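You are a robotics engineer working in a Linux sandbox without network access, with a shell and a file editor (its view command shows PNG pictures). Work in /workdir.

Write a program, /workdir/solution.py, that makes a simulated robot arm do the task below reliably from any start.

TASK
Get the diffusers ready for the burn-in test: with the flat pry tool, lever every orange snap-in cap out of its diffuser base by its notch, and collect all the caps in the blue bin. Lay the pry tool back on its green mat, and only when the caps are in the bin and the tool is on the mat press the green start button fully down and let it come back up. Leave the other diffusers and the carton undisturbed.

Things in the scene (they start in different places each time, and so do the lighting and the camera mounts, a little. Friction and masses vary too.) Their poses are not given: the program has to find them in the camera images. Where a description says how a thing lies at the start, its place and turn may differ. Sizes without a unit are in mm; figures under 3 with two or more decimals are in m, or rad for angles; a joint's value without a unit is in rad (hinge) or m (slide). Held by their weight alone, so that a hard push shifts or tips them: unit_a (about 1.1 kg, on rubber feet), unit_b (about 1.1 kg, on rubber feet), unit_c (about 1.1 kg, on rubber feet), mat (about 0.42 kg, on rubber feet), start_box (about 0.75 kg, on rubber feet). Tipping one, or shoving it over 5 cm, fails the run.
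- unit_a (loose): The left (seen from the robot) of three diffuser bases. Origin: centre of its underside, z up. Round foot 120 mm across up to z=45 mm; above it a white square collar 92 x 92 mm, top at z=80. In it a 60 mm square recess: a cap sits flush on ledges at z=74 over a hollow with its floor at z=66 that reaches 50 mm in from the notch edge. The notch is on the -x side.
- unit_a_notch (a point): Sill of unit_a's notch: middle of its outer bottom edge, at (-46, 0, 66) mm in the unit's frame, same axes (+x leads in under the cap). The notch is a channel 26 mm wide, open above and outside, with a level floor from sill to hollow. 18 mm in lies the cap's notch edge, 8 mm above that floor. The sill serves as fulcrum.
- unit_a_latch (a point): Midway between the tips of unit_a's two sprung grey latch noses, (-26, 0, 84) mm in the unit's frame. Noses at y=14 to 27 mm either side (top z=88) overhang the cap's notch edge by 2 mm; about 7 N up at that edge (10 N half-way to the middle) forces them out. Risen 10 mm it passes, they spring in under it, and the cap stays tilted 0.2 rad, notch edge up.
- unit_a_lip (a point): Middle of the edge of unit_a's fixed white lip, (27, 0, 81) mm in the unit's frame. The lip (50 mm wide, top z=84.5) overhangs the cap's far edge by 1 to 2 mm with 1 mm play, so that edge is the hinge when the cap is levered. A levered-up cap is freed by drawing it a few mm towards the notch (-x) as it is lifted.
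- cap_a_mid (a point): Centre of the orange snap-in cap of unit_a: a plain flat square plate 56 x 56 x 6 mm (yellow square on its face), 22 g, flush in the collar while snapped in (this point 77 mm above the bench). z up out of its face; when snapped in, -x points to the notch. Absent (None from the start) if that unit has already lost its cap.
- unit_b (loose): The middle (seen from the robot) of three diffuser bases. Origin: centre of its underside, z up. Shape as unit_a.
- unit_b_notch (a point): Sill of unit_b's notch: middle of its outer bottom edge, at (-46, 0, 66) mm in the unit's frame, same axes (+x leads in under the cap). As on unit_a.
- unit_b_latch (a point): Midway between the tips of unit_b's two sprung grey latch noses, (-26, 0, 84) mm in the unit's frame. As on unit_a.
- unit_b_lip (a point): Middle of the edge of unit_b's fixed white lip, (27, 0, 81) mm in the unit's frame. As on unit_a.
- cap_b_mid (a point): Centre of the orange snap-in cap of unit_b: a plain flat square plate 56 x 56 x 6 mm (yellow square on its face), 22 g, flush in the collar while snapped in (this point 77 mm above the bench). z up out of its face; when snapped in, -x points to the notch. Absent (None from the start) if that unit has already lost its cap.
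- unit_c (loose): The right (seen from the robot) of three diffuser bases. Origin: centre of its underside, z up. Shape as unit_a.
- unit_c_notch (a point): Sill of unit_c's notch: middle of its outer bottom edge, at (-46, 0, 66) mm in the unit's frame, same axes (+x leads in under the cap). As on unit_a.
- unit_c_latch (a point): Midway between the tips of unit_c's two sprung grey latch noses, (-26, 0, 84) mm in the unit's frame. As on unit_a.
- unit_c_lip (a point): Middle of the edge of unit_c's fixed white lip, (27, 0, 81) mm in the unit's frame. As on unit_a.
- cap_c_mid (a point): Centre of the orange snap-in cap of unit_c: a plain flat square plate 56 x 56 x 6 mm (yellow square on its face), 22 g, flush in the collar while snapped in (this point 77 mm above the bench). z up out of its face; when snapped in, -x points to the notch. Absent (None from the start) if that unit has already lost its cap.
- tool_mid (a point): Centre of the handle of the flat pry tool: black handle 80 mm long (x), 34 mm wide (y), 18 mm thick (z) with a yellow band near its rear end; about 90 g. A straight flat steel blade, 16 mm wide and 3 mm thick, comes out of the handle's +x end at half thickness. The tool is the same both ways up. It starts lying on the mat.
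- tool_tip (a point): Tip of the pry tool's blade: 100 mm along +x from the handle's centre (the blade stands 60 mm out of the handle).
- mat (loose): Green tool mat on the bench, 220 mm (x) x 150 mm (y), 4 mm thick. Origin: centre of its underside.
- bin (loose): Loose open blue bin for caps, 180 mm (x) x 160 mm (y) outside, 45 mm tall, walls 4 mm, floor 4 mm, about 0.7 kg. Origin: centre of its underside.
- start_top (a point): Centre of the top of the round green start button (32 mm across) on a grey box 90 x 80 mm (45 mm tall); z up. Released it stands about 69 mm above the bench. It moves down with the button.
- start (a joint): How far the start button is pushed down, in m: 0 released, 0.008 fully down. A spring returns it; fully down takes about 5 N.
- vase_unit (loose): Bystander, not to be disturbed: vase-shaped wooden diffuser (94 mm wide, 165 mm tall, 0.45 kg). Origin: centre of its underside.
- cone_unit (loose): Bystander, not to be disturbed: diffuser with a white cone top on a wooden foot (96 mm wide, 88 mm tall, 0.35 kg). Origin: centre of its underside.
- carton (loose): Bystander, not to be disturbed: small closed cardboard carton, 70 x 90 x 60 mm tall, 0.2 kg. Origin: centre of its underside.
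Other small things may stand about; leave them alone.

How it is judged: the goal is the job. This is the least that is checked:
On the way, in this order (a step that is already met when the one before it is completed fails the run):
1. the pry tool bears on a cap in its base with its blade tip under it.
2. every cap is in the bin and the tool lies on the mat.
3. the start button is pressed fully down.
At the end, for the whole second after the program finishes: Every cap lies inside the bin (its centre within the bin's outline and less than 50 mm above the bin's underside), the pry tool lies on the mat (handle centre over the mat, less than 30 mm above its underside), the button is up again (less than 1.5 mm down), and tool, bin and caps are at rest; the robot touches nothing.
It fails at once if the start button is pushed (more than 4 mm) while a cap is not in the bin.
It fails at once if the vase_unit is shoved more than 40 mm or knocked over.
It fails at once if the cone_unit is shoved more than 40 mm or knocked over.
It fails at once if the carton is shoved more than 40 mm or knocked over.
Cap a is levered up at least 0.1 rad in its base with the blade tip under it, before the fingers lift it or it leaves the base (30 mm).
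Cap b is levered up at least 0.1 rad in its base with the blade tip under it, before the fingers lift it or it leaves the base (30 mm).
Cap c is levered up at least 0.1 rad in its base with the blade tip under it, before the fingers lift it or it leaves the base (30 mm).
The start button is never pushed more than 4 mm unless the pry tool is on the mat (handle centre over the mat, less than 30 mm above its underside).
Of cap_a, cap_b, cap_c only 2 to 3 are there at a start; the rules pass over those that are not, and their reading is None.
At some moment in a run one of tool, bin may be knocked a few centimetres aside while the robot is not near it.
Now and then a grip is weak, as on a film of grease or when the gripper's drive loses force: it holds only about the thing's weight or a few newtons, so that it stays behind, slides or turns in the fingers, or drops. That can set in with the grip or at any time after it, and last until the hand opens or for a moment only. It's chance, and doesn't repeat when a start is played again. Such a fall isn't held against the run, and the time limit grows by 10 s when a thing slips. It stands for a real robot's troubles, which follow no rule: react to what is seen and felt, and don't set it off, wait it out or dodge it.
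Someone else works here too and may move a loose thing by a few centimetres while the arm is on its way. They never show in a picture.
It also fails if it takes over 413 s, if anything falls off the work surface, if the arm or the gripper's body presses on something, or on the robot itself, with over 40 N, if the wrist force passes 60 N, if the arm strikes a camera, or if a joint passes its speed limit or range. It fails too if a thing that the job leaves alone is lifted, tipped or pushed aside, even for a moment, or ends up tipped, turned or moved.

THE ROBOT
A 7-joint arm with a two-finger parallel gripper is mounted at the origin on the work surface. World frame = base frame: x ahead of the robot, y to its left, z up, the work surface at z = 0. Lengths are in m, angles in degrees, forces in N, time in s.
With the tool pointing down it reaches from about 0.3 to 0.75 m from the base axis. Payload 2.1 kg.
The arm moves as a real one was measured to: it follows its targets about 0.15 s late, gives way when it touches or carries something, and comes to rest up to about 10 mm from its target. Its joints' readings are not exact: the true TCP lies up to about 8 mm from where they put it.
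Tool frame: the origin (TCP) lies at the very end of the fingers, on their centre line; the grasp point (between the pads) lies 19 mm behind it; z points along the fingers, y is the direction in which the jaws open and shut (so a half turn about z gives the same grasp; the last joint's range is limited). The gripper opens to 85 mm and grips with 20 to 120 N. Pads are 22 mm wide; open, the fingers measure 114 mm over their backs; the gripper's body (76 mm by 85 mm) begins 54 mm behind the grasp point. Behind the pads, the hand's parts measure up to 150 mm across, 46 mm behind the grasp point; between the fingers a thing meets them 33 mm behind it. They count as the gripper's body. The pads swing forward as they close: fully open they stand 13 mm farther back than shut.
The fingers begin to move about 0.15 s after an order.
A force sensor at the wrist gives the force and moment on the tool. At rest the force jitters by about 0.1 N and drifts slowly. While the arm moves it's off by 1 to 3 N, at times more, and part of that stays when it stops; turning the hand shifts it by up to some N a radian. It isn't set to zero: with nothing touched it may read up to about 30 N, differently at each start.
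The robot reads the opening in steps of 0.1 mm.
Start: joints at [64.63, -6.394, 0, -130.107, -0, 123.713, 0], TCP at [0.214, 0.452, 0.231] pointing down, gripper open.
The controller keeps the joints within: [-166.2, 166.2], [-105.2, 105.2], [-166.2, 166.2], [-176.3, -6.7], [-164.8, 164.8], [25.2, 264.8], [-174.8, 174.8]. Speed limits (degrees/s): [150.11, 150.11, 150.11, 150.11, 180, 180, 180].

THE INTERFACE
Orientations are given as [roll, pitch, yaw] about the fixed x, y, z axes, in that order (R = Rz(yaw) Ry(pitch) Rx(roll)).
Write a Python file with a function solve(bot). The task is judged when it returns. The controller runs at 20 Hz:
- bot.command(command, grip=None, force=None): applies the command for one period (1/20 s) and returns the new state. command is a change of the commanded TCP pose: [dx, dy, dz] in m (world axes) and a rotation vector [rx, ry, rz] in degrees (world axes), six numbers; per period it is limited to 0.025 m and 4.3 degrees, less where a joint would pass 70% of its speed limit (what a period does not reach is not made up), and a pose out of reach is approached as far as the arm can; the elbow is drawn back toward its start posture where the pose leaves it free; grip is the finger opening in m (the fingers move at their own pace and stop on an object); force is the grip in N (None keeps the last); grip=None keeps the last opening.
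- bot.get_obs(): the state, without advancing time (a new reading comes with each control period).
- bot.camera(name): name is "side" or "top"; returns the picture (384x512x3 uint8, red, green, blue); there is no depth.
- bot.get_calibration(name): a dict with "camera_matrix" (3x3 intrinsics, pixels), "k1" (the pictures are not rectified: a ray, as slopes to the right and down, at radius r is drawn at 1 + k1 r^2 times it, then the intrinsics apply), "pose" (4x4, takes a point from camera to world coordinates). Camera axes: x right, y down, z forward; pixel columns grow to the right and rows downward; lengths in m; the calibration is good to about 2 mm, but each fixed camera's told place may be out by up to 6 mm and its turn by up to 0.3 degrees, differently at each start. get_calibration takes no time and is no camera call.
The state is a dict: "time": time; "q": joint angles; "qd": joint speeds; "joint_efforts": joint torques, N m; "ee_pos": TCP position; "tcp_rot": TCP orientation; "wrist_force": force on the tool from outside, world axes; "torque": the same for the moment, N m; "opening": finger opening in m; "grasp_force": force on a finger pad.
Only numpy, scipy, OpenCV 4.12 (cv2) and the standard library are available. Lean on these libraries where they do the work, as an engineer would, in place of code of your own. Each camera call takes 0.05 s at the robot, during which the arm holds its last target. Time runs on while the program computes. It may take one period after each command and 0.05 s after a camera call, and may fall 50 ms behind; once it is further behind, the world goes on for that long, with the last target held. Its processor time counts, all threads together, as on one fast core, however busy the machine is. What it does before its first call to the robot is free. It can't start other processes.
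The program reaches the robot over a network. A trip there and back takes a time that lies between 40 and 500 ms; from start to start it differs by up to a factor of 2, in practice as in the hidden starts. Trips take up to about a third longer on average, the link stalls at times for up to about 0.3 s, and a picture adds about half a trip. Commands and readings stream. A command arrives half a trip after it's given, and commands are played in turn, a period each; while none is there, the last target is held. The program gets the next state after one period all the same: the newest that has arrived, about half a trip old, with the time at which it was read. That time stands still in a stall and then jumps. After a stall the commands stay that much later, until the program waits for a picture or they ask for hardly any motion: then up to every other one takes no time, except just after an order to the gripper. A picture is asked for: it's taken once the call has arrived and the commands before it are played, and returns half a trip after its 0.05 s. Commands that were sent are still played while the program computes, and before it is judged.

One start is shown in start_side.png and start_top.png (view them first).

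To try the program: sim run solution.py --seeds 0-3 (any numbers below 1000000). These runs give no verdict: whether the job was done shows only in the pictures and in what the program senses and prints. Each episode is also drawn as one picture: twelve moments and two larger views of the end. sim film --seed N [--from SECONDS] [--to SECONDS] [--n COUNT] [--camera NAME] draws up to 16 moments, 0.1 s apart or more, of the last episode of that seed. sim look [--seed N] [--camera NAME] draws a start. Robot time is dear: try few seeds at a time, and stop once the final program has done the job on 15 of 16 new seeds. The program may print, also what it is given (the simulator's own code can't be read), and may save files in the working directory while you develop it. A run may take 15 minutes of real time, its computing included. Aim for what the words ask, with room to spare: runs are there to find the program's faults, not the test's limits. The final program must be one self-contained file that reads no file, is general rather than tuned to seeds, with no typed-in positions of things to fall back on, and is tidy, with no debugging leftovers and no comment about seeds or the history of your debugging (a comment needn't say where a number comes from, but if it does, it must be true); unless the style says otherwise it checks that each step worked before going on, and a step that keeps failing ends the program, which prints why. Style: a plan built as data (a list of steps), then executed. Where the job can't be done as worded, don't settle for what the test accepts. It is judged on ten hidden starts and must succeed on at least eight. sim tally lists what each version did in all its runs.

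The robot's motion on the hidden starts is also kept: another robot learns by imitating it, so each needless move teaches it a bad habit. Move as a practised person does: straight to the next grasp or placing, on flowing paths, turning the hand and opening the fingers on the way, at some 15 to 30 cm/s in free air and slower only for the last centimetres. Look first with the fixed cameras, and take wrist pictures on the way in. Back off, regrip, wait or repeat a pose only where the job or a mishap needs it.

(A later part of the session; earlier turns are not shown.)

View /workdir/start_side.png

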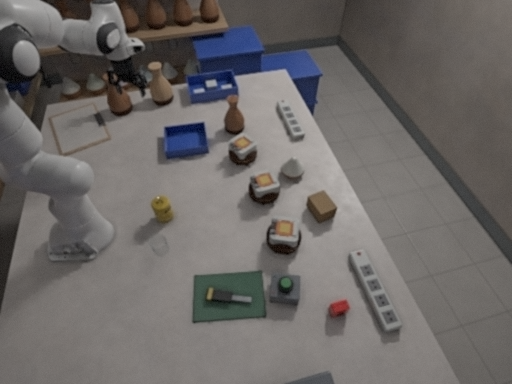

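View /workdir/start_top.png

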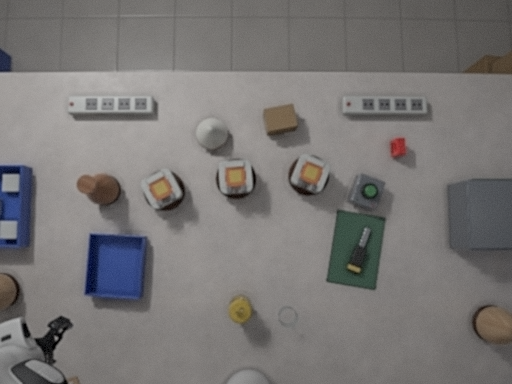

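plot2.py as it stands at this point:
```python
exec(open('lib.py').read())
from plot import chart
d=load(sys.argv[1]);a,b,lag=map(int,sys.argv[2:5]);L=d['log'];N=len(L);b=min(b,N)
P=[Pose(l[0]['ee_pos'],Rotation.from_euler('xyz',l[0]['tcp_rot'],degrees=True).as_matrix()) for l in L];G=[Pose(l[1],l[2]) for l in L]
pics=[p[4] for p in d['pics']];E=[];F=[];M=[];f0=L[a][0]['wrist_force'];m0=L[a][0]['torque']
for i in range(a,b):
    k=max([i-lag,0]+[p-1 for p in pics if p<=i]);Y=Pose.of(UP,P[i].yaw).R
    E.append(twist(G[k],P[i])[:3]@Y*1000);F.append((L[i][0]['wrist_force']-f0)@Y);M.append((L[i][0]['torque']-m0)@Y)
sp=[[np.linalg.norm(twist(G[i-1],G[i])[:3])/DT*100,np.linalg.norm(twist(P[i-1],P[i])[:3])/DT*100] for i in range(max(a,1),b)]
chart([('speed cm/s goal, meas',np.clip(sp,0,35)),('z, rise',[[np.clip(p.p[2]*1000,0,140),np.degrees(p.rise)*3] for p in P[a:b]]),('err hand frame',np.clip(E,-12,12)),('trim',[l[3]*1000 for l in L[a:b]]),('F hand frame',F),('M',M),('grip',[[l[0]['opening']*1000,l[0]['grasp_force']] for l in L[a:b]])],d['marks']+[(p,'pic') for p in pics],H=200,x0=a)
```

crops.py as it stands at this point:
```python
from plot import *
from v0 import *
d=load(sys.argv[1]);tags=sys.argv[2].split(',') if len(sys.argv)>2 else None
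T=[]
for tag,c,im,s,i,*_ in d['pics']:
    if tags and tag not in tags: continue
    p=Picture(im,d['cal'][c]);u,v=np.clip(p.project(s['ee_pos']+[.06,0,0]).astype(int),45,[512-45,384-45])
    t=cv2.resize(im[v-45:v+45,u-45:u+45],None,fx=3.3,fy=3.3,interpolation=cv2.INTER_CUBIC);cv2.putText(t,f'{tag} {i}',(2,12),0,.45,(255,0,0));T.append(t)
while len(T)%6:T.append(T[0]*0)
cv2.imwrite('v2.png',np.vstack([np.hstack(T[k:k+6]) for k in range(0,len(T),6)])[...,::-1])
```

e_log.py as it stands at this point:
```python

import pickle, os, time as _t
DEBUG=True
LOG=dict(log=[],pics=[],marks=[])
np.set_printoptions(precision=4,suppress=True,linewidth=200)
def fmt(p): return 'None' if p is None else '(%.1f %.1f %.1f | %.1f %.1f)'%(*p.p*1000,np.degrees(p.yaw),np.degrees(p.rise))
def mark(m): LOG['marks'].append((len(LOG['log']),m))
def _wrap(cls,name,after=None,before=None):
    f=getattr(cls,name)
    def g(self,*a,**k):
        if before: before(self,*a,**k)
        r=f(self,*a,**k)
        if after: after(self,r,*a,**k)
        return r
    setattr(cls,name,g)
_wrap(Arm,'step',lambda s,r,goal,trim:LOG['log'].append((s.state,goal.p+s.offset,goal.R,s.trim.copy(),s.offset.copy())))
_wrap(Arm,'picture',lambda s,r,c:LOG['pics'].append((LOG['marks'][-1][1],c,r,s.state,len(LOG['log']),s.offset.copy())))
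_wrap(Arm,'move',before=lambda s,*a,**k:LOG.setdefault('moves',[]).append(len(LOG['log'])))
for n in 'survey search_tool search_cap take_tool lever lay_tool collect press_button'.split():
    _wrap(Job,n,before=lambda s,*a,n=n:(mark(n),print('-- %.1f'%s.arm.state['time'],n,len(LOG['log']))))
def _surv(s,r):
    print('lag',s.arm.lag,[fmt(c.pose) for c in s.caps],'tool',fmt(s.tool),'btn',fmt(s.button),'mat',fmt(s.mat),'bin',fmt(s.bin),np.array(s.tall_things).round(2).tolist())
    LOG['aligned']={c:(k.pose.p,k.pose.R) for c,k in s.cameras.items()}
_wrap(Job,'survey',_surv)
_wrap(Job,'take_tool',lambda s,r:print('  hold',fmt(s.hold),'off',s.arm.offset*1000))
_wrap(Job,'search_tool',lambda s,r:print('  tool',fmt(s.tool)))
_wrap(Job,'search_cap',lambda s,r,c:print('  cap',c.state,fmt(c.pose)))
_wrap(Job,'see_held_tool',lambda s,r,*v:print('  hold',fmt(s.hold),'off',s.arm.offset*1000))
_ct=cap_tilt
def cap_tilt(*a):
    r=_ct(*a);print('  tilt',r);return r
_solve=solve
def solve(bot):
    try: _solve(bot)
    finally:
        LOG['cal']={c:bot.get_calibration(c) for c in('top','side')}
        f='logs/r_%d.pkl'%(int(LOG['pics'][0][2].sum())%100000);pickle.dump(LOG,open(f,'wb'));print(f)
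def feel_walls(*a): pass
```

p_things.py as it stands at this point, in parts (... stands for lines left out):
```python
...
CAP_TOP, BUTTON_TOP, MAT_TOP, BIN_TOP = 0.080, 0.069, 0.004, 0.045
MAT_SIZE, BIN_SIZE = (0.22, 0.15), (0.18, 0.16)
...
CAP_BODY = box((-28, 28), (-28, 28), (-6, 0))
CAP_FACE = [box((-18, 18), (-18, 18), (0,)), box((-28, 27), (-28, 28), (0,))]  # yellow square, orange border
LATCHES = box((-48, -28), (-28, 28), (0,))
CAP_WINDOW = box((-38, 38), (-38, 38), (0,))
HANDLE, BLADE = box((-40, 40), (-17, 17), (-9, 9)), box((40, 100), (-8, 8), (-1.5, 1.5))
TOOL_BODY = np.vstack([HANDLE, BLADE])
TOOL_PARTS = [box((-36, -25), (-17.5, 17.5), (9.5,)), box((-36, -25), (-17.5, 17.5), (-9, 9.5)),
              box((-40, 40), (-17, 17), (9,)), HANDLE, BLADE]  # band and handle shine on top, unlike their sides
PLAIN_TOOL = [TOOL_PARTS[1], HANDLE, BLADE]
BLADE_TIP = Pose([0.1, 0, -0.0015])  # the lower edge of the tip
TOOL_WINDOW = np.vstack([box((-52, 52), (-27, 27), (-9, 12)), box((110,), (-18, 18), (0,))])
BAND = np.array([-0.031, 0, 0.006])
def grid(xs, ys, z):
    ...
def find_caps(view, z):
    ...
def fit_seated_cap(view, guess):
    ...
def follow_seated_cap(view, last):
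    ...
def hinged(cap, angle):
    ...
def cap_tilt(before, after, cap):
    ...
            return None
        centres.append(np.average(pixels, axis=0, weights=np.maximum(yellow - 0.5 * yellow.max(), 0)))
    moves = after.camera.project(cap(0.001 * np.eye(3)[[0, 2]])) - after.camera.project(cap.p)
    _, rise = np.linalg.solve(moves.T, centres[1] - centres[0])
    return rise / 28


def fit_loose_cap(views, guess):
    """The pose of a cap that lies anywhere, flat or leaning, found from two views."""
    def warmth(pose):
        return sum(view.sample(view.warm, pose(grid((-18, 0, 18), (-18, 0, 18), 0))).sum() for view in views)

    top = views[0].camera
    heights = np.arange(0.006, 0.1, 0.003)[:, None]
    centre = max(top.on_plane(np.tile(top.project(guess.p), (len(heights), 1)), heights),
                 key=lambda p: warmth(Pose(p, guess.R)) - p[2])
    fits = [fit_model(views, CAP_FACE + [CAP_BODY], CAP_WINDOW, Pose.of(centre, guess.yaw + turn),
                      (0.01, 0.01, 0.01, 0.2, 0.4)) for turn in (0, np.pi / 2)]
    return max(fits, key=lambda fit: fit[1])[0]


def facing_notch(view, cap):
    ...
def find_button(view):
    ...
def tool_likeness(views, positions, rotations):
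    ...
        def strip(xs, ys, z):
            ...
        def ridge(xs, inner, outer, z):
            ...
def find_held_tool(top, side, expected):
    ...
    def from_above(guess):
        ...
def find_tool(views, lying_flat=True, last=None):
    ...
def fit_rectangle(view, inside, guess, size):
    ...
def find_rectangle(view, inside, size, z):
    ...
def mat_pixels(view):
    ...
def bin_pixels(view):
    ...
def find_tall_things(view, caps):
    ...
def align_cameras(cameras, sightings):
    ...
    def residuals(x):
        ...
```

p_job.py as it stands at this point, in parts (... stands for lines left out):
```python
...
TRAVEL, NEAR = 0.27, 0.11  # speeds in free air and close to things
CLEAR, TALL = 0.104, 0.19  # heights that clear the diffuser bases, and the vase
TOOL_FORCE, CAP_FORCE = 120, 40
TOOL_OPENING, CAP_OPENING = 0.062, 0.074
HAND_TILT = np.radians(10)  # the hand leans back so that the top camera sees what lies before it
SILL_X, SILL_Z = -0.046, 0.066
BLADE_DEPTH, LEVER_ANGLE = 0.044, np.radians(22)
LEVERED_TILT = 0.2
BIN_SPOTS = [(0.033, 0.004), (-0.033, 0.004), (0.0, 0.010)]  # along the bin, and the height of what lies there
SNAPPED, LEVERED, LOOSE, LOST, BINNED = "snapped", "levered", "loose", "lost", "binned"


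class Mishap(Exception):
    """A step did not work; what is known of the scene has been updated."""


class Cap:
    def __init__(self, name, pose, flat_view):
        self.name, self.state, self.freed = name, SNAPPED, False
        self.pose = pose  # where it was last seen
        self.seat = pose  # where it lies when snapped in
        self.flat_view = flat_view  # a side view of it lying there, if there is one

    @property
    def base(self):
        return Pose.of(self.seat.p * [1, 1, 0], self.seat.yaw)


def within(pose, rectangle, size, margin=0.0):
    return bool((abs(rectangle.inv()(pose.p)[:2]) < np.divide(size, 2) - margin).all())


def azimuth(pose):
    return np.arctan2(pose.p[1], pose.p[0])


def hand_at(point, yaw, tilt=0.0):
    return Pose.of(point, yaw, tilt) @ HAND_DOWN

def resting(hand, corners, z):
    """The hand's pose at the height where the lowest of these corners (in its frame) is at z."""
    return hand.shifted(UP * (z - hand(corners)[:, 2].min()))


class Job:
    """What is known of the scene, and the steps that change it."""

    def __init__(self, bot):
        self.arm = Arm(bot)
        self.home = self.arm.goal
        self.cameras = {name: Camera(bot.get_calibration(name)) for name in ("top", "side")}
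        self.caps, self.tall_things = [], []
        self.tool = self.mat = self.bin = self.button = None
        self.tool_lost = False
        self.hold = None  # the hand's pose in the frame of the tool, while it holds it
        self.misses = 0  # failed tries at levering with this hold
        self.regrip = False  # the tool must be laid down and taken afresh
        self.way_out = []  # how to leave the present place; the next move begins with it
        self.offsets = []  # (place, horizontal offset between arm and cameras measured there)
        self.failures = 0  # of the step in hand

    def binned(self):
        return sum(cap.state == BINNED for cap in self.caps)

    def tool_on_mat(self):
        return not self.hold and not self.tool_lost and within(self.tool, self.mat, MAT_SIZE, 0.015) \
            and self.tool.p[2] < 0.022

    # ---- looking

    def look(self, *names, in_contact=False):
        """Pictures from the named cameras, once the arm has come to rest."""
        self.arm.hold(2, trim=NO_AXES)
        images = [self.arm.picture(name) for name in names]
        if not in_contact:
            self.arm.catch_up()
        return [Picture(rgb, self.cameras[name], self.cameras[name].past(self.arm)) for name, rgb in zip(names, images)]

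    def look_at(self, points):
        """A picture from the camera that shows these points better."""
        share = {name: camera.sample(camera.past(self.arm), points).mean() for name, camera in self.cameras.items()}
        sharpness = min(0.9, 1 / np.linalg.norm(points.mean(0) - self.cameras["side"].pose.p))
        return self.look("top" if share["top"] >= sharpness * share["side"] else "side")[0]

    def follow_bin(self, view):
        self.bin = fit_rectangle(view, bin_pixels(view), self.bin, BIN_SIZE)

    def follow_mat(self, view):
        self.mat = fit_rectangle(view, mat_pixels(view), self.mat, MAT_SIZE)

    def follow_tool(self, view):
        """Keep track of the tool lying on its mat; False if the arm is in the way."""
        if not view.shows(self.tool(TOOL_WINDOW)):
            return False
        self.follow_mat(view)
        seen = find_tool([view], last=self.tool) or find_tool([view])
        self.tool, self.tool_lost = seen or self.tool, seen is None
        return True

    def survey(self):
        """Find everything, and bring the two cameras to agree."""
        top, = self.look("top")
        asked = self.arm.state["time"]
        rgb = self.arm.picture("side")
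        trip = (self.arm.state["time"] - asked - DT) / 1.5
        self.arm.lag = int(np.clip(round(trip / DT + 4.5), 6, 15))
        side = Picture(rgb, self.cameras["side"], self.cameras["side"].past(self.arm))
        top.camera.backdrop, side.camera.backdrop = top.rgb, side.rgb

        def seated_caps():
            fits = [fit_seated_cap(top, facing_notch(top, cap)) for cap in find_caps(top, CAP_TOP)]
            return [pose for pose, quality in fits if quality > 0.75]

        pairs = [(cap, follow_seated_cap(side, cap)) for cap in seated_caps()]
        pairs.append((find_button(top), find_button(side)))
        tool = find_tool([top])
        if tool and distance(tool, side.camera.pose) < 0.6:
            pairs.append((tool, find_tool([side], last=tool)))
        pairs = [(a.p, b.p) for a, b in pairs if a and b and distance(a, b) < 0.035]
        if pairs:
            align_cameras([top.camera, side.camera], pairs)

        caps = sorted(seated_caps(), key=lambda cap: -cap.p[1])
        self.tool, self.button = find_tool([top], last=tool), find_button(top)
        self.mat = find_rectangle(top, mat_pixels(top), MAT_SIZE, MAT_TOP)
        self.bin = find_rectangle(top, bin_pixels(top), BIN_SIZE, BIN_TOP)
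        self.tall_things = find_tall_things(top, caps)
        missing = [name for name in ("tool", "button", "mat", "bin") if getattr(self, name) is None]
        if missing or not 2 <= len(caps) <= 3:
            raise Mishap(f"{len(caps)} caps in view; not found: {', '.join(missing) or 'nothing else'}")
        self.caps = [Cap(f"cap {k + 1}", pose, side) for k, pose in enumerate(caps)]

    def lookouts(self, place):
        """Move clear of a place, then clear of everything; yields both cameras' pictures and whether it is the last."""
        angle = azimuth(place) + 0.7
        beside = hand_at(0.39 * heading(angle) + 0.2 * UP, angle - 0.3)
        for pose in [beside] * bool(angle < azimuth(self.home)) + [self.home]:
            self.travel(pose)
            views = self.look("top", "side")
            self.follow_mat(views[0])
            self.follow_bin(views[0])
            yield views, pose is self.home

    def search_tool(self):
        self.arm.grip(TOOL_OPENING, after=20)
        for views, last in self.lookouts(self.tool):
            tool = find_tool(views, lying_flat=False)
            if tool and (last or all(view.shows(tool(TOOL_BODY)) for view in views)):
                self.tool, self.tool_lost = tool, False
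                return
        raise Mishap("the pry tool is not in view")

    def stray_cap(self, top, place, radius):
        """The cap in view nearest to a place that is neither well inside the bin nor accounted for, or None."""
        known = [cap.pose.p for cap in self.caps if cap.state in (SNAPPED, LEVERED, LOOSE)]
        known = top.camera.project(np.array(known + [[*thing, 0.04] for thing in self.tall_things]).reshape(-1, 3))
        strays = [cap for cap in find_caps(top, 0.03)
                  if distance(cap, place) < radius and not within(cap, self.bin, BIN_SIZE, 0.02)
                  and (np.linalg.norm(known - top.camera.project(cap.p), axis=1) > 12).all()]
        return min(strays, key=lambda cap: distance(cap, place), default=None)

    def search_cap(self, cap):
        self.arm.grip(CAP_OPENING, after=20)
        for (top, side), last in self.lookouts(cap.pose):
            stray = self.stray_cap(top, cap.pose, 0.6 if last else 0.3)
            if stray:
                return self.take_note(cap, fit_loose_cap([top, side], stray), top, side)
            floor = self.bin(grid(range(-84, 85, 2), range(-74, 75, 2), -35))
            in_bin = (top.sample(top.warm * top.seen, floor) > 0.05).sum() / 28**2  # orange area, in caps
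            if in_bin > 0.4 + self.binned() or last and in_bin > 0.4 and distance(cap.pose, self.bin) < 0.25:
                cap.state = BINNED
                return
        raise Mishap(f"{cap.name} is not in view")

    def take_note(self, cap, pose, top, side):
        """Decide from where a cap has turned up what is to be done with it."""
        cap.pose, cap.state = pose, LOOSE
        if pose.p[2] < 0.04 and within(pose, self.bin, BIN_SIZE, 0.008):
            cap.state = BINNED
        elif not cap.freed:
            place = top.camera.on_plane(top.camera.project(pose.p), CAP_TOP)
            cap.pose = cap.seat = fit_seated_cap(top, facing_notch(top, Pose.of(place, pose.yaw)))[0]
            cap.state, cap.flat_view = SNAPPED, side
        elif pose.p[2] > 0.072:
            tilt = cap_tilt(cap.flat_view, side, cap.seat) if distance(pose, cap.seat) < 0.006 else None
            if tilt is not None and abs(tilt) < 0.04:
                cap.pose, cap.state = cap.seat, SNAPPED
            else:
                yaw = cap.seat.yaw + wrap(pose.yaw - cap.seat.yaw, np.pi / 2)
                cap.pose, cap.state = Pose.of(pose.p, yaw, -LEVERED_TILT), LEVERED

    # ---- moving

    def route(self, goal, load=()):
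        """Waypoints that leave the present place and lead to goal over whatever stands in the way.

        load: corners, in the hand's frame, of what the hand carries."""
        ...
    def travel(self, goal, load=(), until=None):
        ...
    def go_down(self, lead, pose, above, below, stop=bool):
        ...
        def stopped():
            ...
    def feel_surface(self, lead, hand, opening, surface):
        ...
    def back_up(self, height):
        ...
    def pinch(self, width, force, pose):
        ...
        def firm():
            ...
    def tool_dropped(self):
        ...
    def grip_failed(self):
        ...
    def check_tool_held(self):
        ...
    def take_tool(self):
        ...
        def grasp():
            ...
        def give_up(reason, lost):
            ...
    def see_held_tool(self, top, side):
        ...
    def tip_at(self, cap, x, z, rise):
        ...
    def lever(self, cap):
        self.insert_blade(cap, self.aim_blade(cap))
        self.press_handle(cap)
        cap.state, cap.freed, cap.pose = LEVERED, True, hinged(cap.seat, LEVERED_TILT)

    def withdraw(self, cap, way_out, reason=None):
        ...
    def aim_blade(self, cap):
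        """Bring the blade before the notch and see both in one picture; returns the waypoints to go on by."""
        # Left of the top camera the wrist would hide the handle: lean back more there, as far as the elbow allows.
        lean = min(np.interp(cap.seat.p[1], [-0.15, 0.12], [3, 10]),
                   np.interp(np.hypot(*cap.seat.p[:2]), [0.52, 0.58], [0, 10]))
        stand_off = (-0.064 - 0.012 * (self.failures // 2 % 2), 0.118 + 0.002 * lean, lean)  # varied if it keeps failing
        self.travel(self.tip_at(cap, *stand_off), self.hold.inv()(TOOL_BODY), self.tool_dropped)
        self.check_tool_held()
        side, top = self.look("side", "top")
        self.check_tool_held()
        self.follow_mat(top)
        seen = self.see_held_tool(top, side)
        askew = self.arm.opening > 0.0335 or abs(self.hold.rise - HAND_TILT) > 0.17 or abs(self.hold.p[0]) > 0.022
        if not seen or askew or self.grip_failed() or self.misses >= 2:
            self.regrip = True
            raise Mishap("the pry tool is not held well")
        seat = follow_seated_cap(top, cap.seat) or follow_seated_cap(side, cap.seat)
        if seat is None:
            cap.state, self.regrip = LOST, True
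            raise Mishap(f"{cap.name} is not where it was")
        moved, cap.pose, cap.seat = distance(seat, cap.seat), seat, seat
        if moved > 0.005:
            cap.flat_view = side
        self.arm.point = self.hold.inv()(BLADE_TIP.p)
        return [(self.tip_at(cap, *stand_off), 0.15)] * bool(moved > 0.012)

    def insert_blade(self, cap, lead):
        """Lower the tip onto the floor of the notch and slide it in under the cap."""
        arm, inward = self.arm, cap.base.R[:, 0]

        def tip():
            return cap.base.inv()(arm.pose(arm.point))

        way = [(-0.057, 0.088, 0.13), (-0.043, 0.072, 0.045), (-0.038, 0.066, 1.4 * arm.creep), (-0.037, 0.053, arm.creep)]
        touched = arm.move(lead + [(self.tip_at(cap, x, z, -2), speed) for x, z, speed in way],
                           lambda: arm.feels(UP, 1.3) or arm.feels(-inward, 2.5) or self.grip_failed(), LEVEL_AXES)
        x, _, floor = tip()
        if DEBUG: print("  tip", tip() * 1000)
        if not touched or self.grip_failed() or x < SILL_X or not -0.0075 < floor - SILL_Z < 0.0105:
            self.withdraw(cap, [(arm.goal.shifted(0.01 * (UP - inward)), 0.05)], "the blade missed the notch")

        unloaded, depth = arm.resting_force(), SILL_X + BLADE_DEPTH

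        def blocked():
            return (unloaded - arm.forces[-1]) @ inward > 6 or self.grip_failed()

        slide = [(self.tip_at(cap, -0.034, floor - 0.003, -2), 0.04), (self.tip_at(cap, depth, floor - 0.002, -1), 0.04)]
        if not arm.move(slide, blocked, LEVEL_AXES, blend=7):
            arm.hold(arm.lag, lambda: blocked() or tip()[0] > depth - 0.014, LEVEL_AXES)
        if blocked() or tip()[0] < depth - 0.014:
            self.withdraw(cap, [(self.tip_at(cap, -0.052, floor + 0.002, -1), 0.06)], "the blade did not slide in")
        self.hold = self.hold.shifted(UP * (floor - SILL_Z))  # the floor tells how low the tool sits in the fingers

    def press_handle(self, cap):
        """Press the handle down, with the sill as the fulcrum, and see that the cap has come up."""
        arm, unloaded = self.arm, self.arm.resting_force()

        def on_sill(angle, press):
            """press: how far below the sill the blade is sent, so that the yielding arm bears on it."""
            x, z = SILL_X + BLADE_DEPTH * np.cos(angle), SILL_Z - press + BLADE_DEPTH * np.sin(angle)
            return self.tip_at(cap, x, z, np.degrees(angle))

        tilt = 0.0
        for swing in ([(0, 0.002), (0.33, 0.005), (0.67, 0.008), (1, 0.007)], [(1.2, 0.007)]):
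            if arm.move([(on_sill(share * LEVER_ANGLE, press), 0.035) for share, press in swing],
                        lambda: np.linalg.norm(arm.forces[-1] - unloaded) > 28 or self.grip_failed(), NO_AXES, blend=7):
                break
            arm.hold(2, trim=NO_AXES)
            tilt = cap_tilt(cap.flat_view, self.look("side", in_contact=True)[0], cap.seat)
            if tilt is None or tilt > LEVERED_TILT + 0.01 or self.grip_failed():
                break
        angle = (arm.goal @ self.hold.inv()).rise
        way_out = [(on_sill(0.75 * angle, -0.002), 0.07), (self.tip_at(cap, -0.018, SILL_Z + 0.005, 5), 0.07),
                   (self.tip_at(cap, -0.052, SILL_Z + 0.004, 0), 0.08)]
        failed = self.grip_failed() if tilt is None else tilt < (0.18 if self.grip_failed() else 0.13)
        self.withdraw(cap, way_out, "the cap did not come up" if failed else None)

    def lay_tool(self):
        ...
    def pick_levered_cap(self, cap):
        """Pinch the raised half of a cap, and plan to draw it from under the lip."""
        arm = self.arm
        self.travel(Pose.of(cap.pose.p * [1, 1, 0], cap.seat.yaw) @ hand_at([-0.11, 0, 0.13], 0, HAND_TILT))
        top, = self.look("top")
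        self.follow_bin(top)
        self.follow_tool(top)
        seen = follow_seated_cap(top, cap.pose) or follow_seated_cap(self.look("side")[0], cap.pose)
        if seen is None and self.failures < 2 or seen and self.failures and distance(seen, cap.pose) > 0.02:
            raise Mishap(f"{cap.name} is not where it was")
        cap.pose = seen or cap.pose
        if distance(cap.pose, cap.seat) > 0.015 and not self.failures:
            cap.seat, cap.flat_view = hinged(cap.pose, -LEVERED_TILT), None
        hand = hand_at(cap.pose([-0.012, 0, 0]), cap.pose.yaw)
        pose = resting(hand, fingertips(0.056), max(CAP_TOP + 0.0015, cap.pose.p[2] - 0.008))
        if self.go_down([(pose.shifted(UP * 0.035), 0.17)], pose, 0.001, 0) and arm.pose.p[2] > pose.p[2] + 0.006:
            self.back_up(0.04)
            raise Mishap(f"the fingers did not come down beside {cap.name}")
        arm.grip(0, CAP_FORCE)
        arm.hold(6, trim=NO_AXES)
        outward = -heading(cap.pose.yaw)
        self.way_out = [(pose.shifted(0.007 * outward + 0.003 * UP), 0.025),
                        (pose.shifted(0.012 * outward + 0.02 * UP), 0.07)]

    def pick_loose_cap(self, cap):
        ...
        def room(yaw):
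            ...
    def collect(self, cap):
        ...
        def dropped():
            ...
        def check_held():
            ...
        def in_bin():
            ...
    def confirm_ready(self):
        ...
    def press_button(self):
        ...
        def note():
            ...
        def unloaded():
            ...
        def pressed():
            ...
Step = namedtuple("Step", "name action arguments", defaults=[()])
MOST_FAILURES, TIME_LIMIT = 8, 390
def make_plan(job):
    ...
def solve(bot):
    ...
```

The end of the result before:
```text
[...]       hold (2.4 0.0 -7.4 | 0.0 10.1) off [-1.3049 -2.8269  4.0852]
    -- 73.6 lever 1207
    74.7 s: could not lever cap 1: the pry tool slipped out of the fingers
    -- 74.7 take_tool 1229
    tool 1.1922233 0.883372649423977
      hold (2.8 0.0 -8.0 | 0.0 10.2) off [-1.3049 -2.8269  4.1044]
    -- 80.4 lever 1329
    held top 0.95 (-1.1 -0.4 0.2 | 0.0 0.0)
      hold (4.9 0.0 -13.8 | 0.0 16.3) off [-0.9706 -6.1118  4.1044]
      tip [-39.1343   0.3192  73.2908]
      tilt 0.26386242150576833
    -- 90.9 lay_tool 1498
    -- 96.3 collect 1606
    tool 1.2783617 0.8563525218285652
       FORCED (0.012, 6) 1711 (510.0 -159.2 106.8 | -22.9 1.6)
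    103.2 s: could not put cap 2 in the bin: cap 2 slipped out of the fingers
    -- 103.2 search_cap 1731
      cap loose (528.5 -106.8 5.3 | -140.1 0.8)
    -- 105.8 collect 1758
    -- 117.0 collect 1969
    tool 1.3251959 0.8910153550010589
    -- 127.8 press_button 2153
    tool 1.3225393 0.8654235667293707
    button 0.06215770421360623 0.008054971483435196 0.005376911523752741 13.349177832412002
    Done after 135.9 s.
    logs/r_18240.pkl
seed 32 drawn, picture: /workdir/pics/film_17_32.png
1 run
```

```bash
cd /workdir && python3 plot2.py logs/r_18240.pkl 500 1500 12; python3 crops.py logs/r_18240.pkl lever
```

View /workdir/v.png

View /workdir/v2.png

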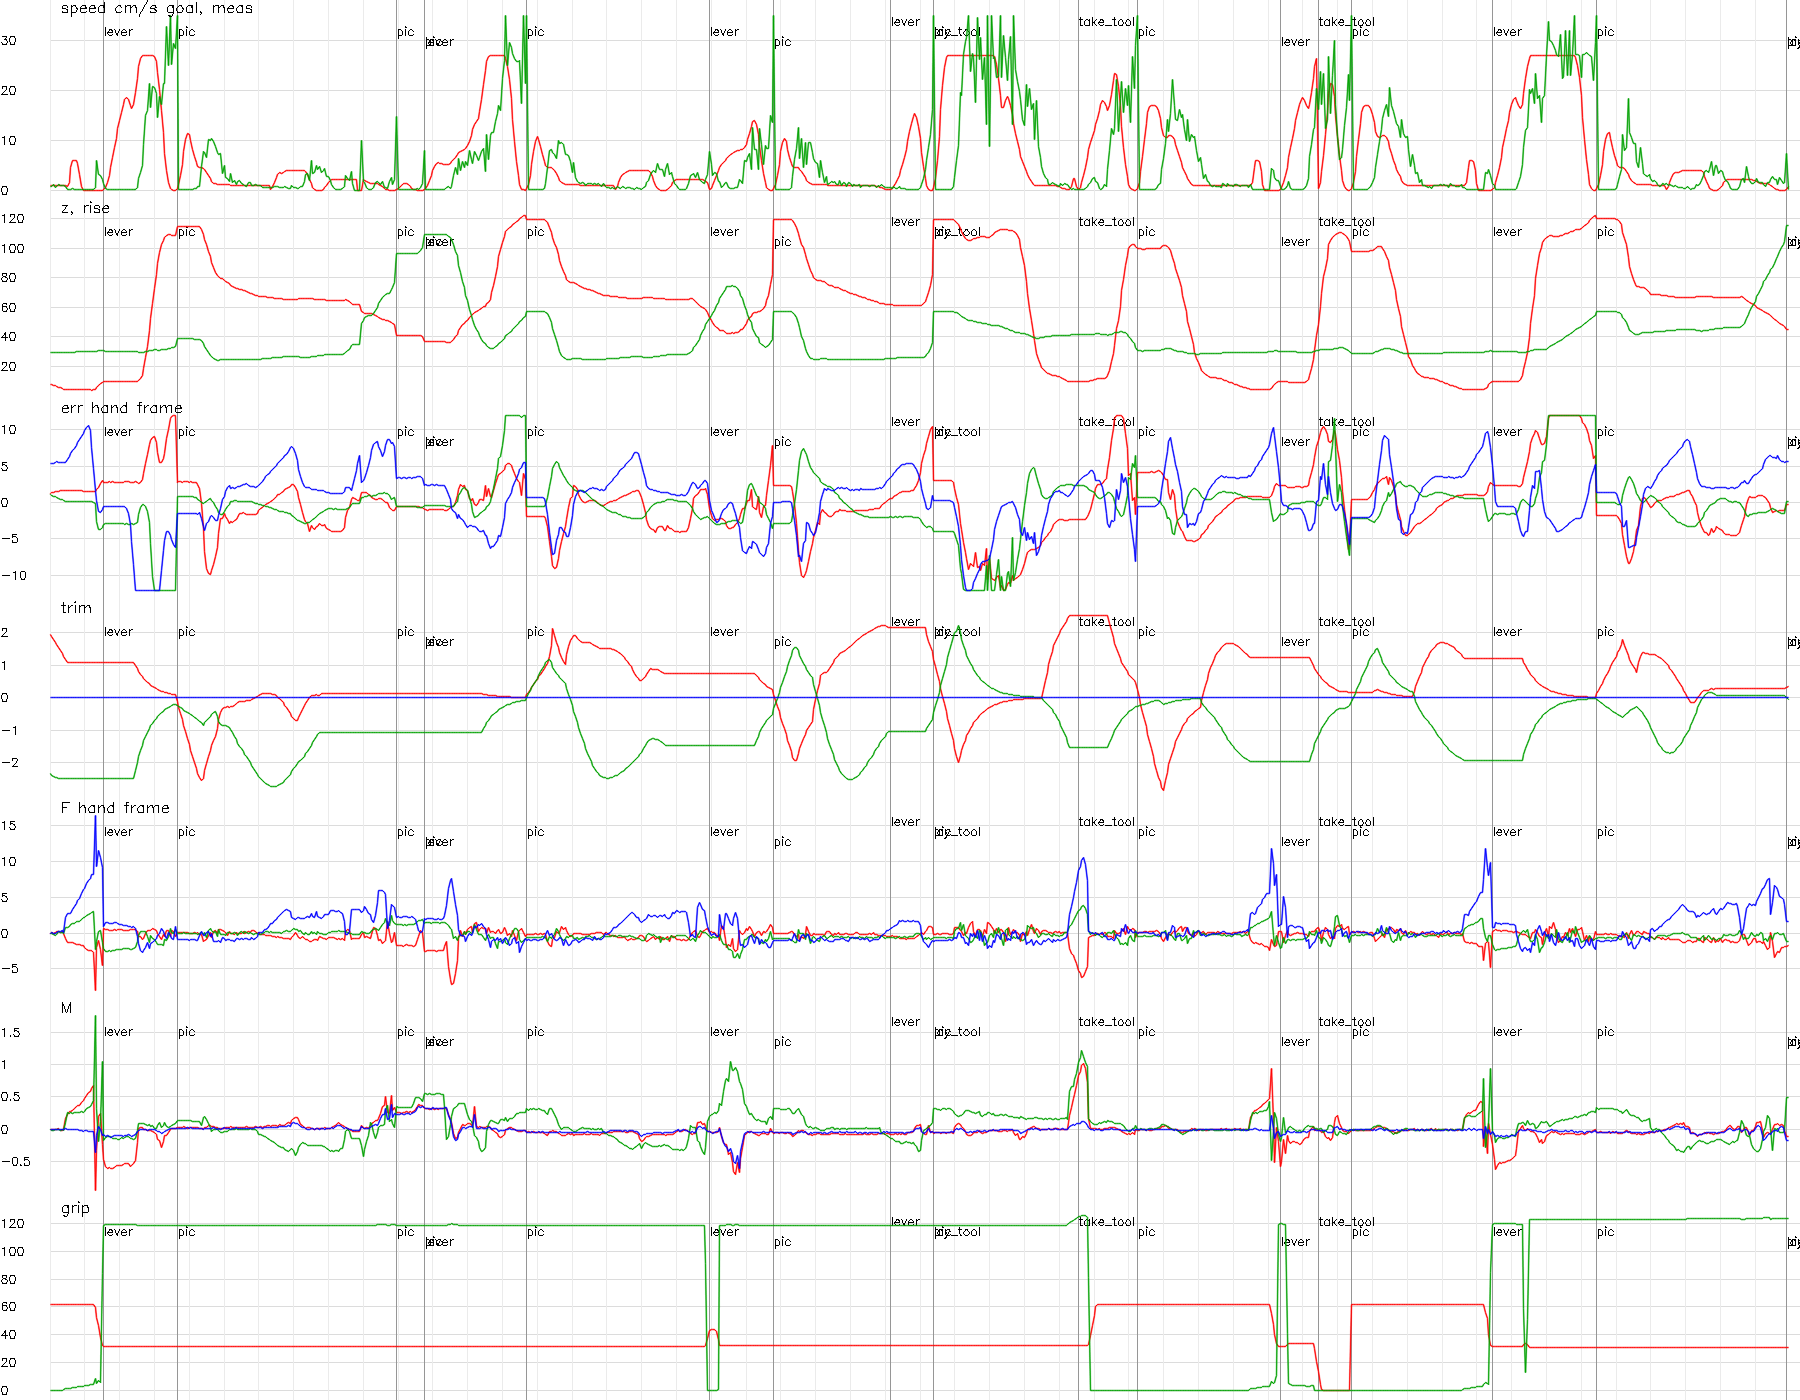

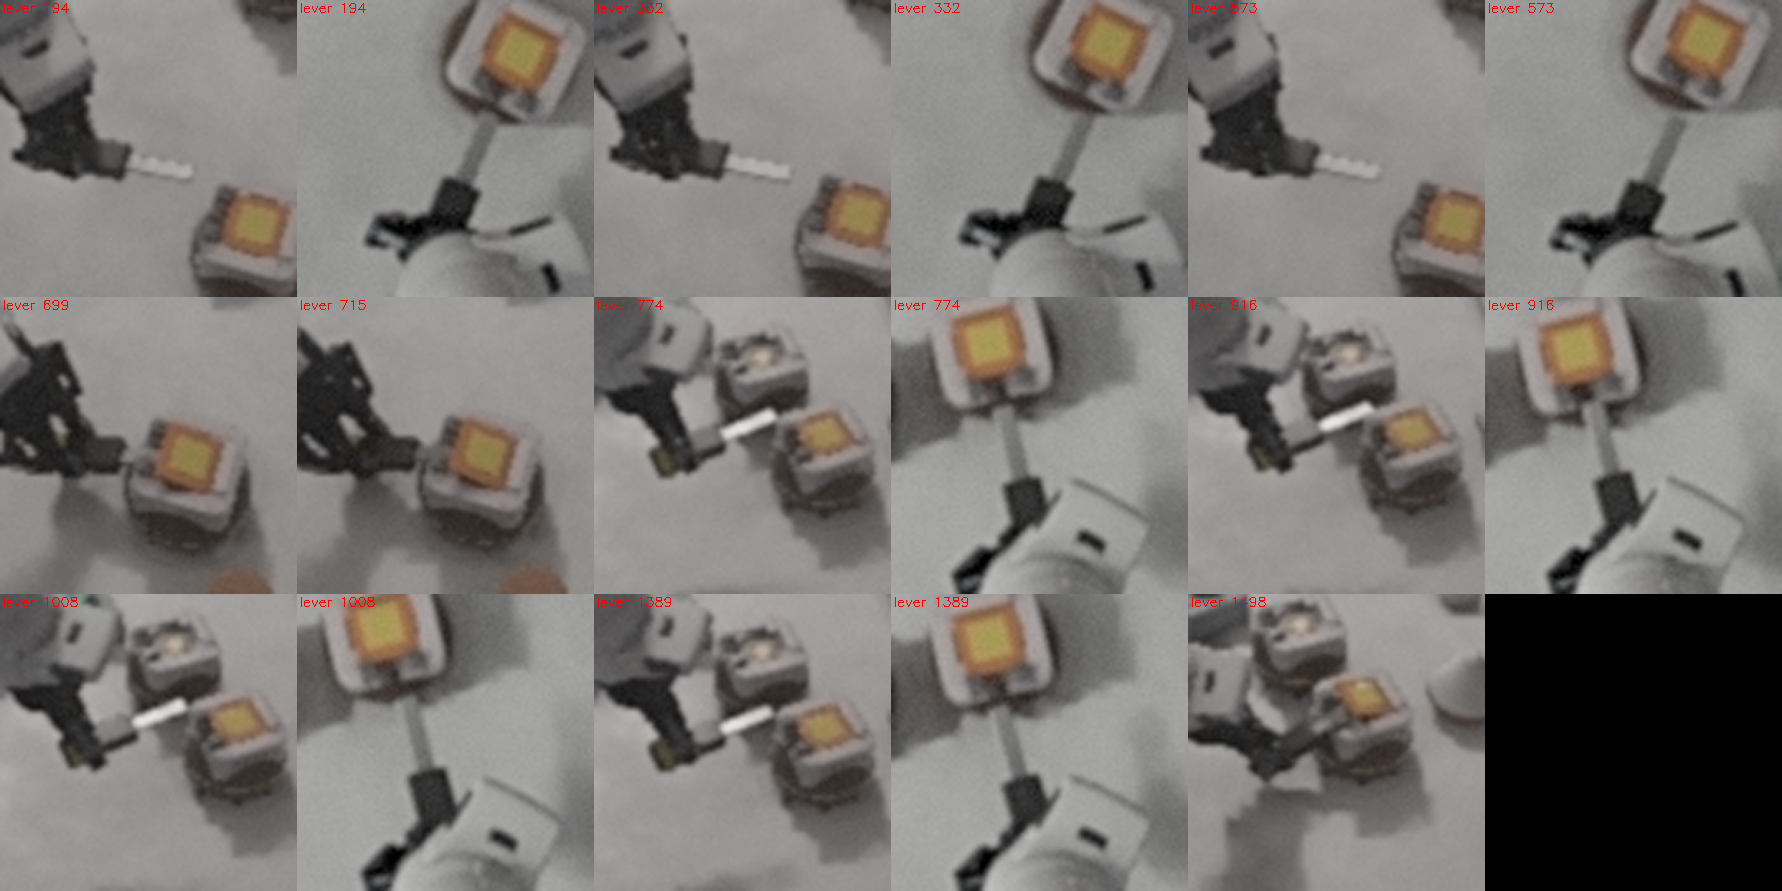

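```bash
cd /workdir && cat > t26.py <<'E'
exec(open('rep.py').read())
for f in sys.argv[1:]:
  V=views(load(f));top,side=V[:2];print(f)
  caps=[fit_seated_cap(top,facing_notch(top,c))[0] for c in find_caps(top,CAP_TOP)]
  for k,v in enumerate(V):
    if v.tag.startswith('lever') and v.name=='side':
        cap=min(caps,key=lambda c:distance(c,v.arm.pose@Pose([.14,0,0])))
        if V[k+1].tag==v.tag and V[k+1].name=='top':
            ref=v;s=follow_seated_cap(V[k+1],cap);print(' standoff',v.tag,fmt(cap),s and fmt(cap.inv()@s),cap_tilt(side,v,cap))
        else: print('    levered',v.tag,cap_tilt(side,v,cap),cap_tilt(ref,v,cap))
    if v.tag.startswith('collect') and v.name=='top' and v.arm.opening>.065:
        cap=min(caps,key=lambda c:distance(c,v.arm.pose@Pose([.11,0,0])));s=follow_seated_cap(v,hinged(cap,.2));print('  collect',v.tag,fmt(cap),s and fmt(hinged(cap,.2).inv()@s))
E
python3 t26.py logs/r_18240.pkl logs/r_56731.pkl logs/r_32849.pkl logs/r_15432.pkl
```

```text
logs/r_18240.pkl
 standoff lever 194 (557.2 -258.7 80.0 | -25.8 0.0) (0.0 0.0 0.0 | 0.1 0.0) 0.006044108372996866
 standoff lever 332 (557.2 -258.7 80.0 | -25.8 0.0) (-0.0 -0.4 0.0 | -0.2 0.0) -0.03557214288470949
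 standoff lever 573 (557.2 -258.7 80.0 | -25.8 0.0) (-0.1 -0.4 0.0 | -0.4 0.0) -0.03976433891196231
    levered lever 699 0.12438724780977417 0.16415158672173646
    levered lever 715 0.20047339940077272 0.24023773831273498
 standoff lever 774 (667.0 82.5 80.0 | 14.2 0.0) (0.1 -0.1 0.0 | 0.3 0.0) 0.004387890199370454
 standoff lever 916 (667.0 82.5 80.0 | 14.2 0.0) (0.1 -0.2 0.0 | 0.4 0.0) -0.010789612744239925
 standoff lever 1008 (667.0 82.5 80.0 | 14.2 0.0) (0.1 -0.2 0.0 | 0.2 0.0) -0.011305731320228265
 standoff lever 1389 (667.0 82.5 80.0 | 14.2 0.0) (0.1 -0.2 0.0 | 0.4 0.0) -0.011886735386416642
    levered lever 1498 0.26439358891938114 0.2762803243057978
  collect collect 1649 (557.2 -258.7 80.0 | -25.8 0.0) (-1.8 -0.3 -0.4 | -2.1 -0.0)
  collect collect 2023 (667.0 82.5 80.0 | 14.2 0.0) (-1.4 -0.1 -0.3 | -0.3 -0.0)
logs/r_56731.pkl
 standoff lever 195 (608.4 -44.1 80.0 | 10.9 0.0) (0.0 0.0 0.0 | -0.0 0.0) -0.00011813552547018487
    levered lever 305 0.32134483998314184 0.321462975508612
 standoff lever 365 (610.2 277.4 80.0 | 21.9 0.0) (0.1 0.0 0.0 | 0.0 0.0) -0.004309759954600012
    levered lever 473 0.18873809031092015 0.19304785026552018
  collect collect 644 (608.4 -44.1 80.0 | 10.9 0.0) (-1.0 0.5 -0.2 | -0.1 -0.0)
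  collect collect 832 (610.2 277.4 80.0 | 21.9 0.0) (-1.0 -1.6 -0.2 | 2.0 -0.0)
logs/r_32849.pkl
 standoff lever 147 (549.8 176.3 80.0 | 16.1 0.0) (-0.0 0.0 0.0 | 0.0 0.0) 0.0001285973221447178
    levered lever 266 0.25966545347731146 0.25953685615516675
 standoff lever 318 (602.3 -21.9 80.0 | 9.8 0.0) (-0.0 0.0 0.0 | -0.3 0.0) -0.00252953541338759
    levered lever 439 0.29923180747565997 0.3017613428890476
 standoff lever 486 (524.7 -165.4 80.0 | -9.8 0.0) (0.0 0.0 0.0 | -0.0 0.0) 0.008307998580070985
    levered lever 610 0.28629185867951196 0.277983860099441
  collect collect 775 (549.8 176.3 80.0 | 16.1 0.0) (-0.9 -1.1 -0.2 | 1.5 -0.0)
  collect collect 962 (602.3 -21.9 80.0 | 9.8 0.0) (-1.1 1.1 -0.2 | 1.1 -0.0)
  collect collect 1131 (524.7 -165.4 80.0 | -9.8 0.0) (-1.1 1.3 -0.2 | -0.0 -0.0)
logs/r_15432.pkl
 standoff lever 184 (669.6 -169.6 80.0 | -2.6 0.0) (0.1 0.1 0.0 | -0.4 0.0) 0.007458160597356174
 standoff lever 239 (669.6 -169.6 80.0 | -2.6 0.0) (0.1 0.1 0.0 | -0.4 0.0) 0.0038913536823810156
    levered lever 340 0.2895889191044009 0.28569756542201985
 standoff lever 389 (579.4 -9.9 80.0 | 5.1 0.0) (0.0 0.0 0.0 | 0.1 0.0) -0.0059047036861330695
    levered lever 490 0.27672070842358665 0.2826254121097197
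 standoff lever 545 (629.9 270.1 80.0 | 30.8 0.0) (0.1 0.0 0.0 | -0.1 0.0) 0.016525872182593885
    levered lever 647 0.2225970237547715 0.20607115157217765
  collect collect 799 (669.6 -169.6 80.0 | -2.6 0.0) (-1.7 0.4 -0.3 | -0.6 -0.0)
  collect collect 1004 (579.4 -9.9 80.0 | 5.1 0.0) (-1.2 0.0 -0.3 | 1.4 -0.0)
  collect collect 1185 (629.9 270.1 80.0 | 30.8 0.0) (-0.9 -0.3 -0.2 | -0.0 -0.0)
```

```bash
cd /workdir && python3 - <<'E'
s=open('p_things.py').read()
a=s.index("def cap_tilt(");b=s.index("def fit_loose_cap")
s=s[:a]+'''def cap_tilt(side, seat):
    """How far a cap seems levered up from its seat, by the rise of its yellow square in a side view; None if hidden."""
    window = seat(box((-28, 28), (-28, 28), (0, 10)))
    if side.sample(side.seen, window).mean() < 0.7:
        return None
    pixels = side.pixels_on(window)
    yellow = (side.yellow - 0.5 * side.red)[pixels[:, 1], pixels[:, 0]]
    if yellow.max() < 0.06:
        return None
    centre = np.average(pixels, axis=0, weights=np.maximum(yellow - 0.5 * yellow.max(), 0))
    middle, inward, upward = side.camera.project(seat(np.array([(0, 0, 0), (1, 0, 0), (0, 0, 1)]) / 1000))
    _, rise = np.linalg.solve(np.column_stack([inward - middle, upward - middle]), centre - middle)
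    return rise / 28


'''+s[b:]
open('p_things.py','w').write(s)

s=open('p_job.py').read()
a=s.index("class Cap:");b=s.index("    @property\n    def base")
s=s[:a]+'''class Cap:
    def __init__(self, name, seat, side):
        self.name, self.pried = name, False
        self.flat_tilt = 0.0  # the tilt that the side camera reads while it lies flat
        self.see_snapped(seat, side)

    def see_snapped(self, seat, side):
        self.state = SNAPPED
        self.seat = seat  # where it lies when snapped in
        self.pose = seat  # where it was last seen
        self.flat_tilt = cap_tilt(side, seat) or self.flat_tilt

    def tilt(self, side, seat):
        tilt = cap_tilt(side, seat)
        return None if tilt is None else tilt - self.flat_tilt

'''+s[b:]
a=s.index("        elif not cap.freed:");b=s.index("    # ---- moving")
s=s[:a]+'''        elif pose.p[2] > 0.072 or not cap.pried:
            yaw = cap.seat.yaw + wrap(pose.yaw - cap.seat.yaw, np.pi / 2)
            seat, _ = fit_seated_cap(top, Pose.of(top.camera.on_plane(top.camera.project(pose.p), CAP_TOP), yaw))
            if not cap.pried or abs(cap.tilt(side, seat) or 1) < 0.08:
                cap.see_snapped(seat, side)
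            else:
                cap.pose, cap.state = Pose.of(pose.p, yaw, -LEVERED_TILT), LEVERED

'''+s[b:]
s=s.replace('''        self.insert_blade(cap, self.aim_blade(cap))
        self.press_handle(cap)
        cap.state, cap.freed, cap.pose = LEVERED, True, hinged(cap.seat, LEVERED_TILT)
''','''        lead = self.aim_blade(cap)
        if cap.state == SNAPPED:
            self.insert_blade(cap, lead)
            self.press_handle(cap)
        cap.state, cap.pose = LEVERED, hinged(cap.seat, LEVERED_TILT)
''')
a=s.index("        seen = self.see_held_tool(top, side)");b=s.index("        self.arm.point = self.hold.inv()(BLADE_TIP.p)")
s=s[:a]+'''        seen = self.see_held_tool(top, side)
        seat = follow_seated_cap(top, cap.seat) or follow_seated_cap(side, cap.seat)
        if seat is None:
            cap.state, self.regrip = LOST, True
            raise Mishap(f"{cap.name} is not where it was")
        if cap.pried and (cap.tilt(side, seat) or 0) > 0.12:  # the last try has done it after all
            cap.state, cap.seat = LEVERED, seat
            return []
        moved = distance(seat, cap.seat)
        cap.see_snapped(seat, side)
        askew = self.arm.opening > 0.0335 or abs(self.hold.rise - HAND_TILT) > 0.17 or abs(self.hold.p[0]) > 0.022
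        if not seen or askew or self.grip_failed() or self.misses >= 2:
            self.regrip = True
            raise Mishap("the pry tool is not held well")
'''+s[b:]
s=s.replace('''        way = [(-0.057, 0.088, 0.13), (-0.043, 0.072, 0.045), (-0.038, 0.066, 1.4 * arm.creep), (-0.037, 0.053, arm.creep)]
        touched = arm.move(lead + [(self.tip_at(cap, x, z, -2), speed) for x, z, speed in way],
                           lambda: arm.feels(UP, 1.3) or arm.feels(-inward, 2.5) or self.grip_failed(), LEVEL_AXES)
''','''        def met():
            return arm.feels(UP, 1.3) or arm.feels(-inward, 2.5) or self.grip_failed()

        way = [(-0.057, 0.088, 0.13), (-0.043, 0.072, 0.045), (-0.038, 0.066, 1.4 * arm.creep),
               (-0.037, 0.052, arm.creep)]
        touched = arm.move(lead + [(self.tip_at(cap, x, z, -2), speed) for x, z, speed in way], met, LEVEL_AXES) \\
            or arm.hold(arm.lag, met, LEVEL_AXES)
''')
s=s.replace("not -0.0075 < floor - SILL_Z < 0.0105:","abs(floor - SILL_Z) > 0.0105:")
s=s.replace("        tilt = 0.0\n        for swing","        cap.pried, tilt = True, 0.0\n        for swing")
s=s.replace('tilt = cap_tilt(cap.flat_view, self.look("side", in_contact=True)[0], cap.seat)','tilt = cap.tilt(self.look("side", in_contact=True)[0], cap.seat)')
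s=s.replace("cap.seat, cap.flat_view = hinged(cap.pose, -LEVERED_TILT), None","cap.seat = hinged(cap.pose, -LEVERED_TILT)")
open('p_job.py','w').write(s)
s=open('e_log.py').read()
a=s.index("_ct=cap_tilt");b=s.index("_solve=solve")
s=s[:a]+"_wrap(Cap,'tilt',lambda s,r,*a:print('  tilt',r,'flat',s.flat_tilt))\n"+s[b:]
s=s.replace("def feel_walls(*a): pass","")
open('e_log.py','w').write(s)
E
grep -n "flat_view\|freed" p_*.py
cat > t26.py <<'E'
exec(open('rep.py').read())
for f in sys.argv[1:]:
  V=views(load(f));top,side=V[:2];print(f)
  caps=[Cap('',fit_seated_cap(top,facing_notch(top,c))[0],side) for c in find_caps(top,CAP_TOP)];print([round(c.flat_tilt,3) for c in caps])
  for k,v in enumerate(V[:-1]):
    if v.tag.startswith('lever') and v.name=='side':
        cap=min(caps,key=lambda c:distance(c.seat,v.arm.pose@Pose([.14,0,0])))
        if V[k+1].tag==v.tag and V[k+1].name=='top':
            s=follow_seated_cap(V[k+1],cap.seat);print(' standoff',v.tag,cap.tilt(v,s));cap.see_snapped(s,v)
            # other caps, levered already, from the same pictures
            for o in caps:
                if o.pried and o is not cap and V[k+1].shows(o.seat(CAP_WINDOW)):
                    s=follow_seated_cap(V[k+1],o.seat);print('      at rest',fmt(o.seat),s and o.tilt(v,s))
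        else: print('    levered',v.tag,cap.tilt(v,cap.seat));cap.pried=True
E
python3 t26.py logs/r_18240.pkl logs/r_56731.pkl logs/r_32849.pkl logs/r_15432.pkl logs/r_1118.pkl logs/r_87728.pkl
```

```text
logs/r_18240.pkl
[np.float64(0.035), np.float64(-0.019)]
 standoff lever 194 0.005477059375688154
 standoff lever 332 -0.01663031428216413
 standoff lever 573 -0.0018411664100090666
    levered lever 699 0.16431039111667328
    levered lever 715 0.24086426745332995
 standoff lever 774 0.006921474097593583
      at rest (556.9 -259.0 80.0 | -26.1 0.0) 0.19884657132251088
 standoff lever 916 -0.007850104894008461
      at rest (556.9 -259.0 80.0 | -26.1 0.0) 0.2017910297823704
 standoff lever 1008 -0.002138178721072574
      at rest (556.9 -259.0 80.0 | -26.1 0.0) 0.20631032582332698
 standoff lever 1389 0.0005963326195145072
      at rest (556.9 -259.0 80.0 | -26.1 0.0) 0.2030045410987137
    levered lever 1498 0.275482664768785
logs/r_56731.pkl
[np.float64(-0.003), np.float64(0.071)]
 standoff lever 195 -0.00206356977518872
    levered lever 305 0.3215044203083044
 standoff lever 365 -0.004632839482057026
      at rest (608.4 -44.1 80.0 | 10.9 0.0) 0.21851725762783542
    levered lever 473 0.1930294695821015
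logs/r_32849.pkl
[np.float64(0.033), np.float64(0.067), np.float64(-0.047)]
 standoff lever 147 4.9076104089149086e-05
    levered lever 266 0.2595232410219416
 standoff lever 318 -0.003614636118453165
      at rest (549.8 176.3 80.0 | 16.1 0.0) 0.15529574636017296
    levered lever 439 0.3022345410249407
 standoff lever 486 0.007538293209659125
      at rest (602.3 -21.9 80.0 | 9.5 0.0) 0.24970915339124347
      at rest (549.8 176.3 80.0 | 16.1 0.0) 0.1494295403464922
    levered lever 610 0.27802608826285335
logs/r_15432.pkl
[np.float64(0.011), np.float64(0.023), np.float64(0.012)]
 standoff lever 184 0.0035917615369801103
 standoff lever 239 -0.0039017762491099645
    levered lever 340 0.28628836680533365
 standoff lever 389 -0.006145164481309248
      at rest (669.7 -169.6 80.0 | -3.0 0.0) 0.27478267221668984
    levered lever 490 0.2823267830639677
 standoff lever 545 0.01584227950824188
      at rest (669.7 -169.6 80.0 | -3.0 0.0) 0.2744078423411152
      at rest (579.4 -9.9 80.0 | 5.3 0.0) 0.18061214358194683
    levered lever 647 0.20621065028542715
logs/r_1118.pkl
[np.float64(-0.006), np.float64(0.069), np.float64(-0.025)]
 standoff lever 151 0.008471956194092602
    levered lever 276 0.23079648139504852
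 standoff lever 327 0.017171579434982178
      at rest (571.0 210.1 80.0 | 19.5 0.0) 0.18275728739167982
 standoff lever 720 0.004283946068528419
      at rest (571.0 210.1 80.0 | 19.5 0.0) 0.18799795264306418
    levered lever 842 0.2681764565652829
 standoff lever 898 0.04084490510455008
      at rest (638.6 9.7 80.0 | -11.5 0.0) 0.15420561987935466
      at rest (571.0 210.1 80.0 | 19.5 0.0) 0.18870685790457203
    levered lever 1021 0.25003502560002644
logs/r_87728.pkl
[np.float64(-0.021), np.float64(0.091)]
 standoff lever 151 -0.0026854372166306255
 standoff lever 394 -0.005337917529887624
    levered lever 506 0.22967726514680736
 standoff lever 575 0.0017681410727508895
      at rest (642.9 222.8 80.0 | 18.4 0.0) 0.14245406534399893
    levered lever 708 0.23145253559951917
```

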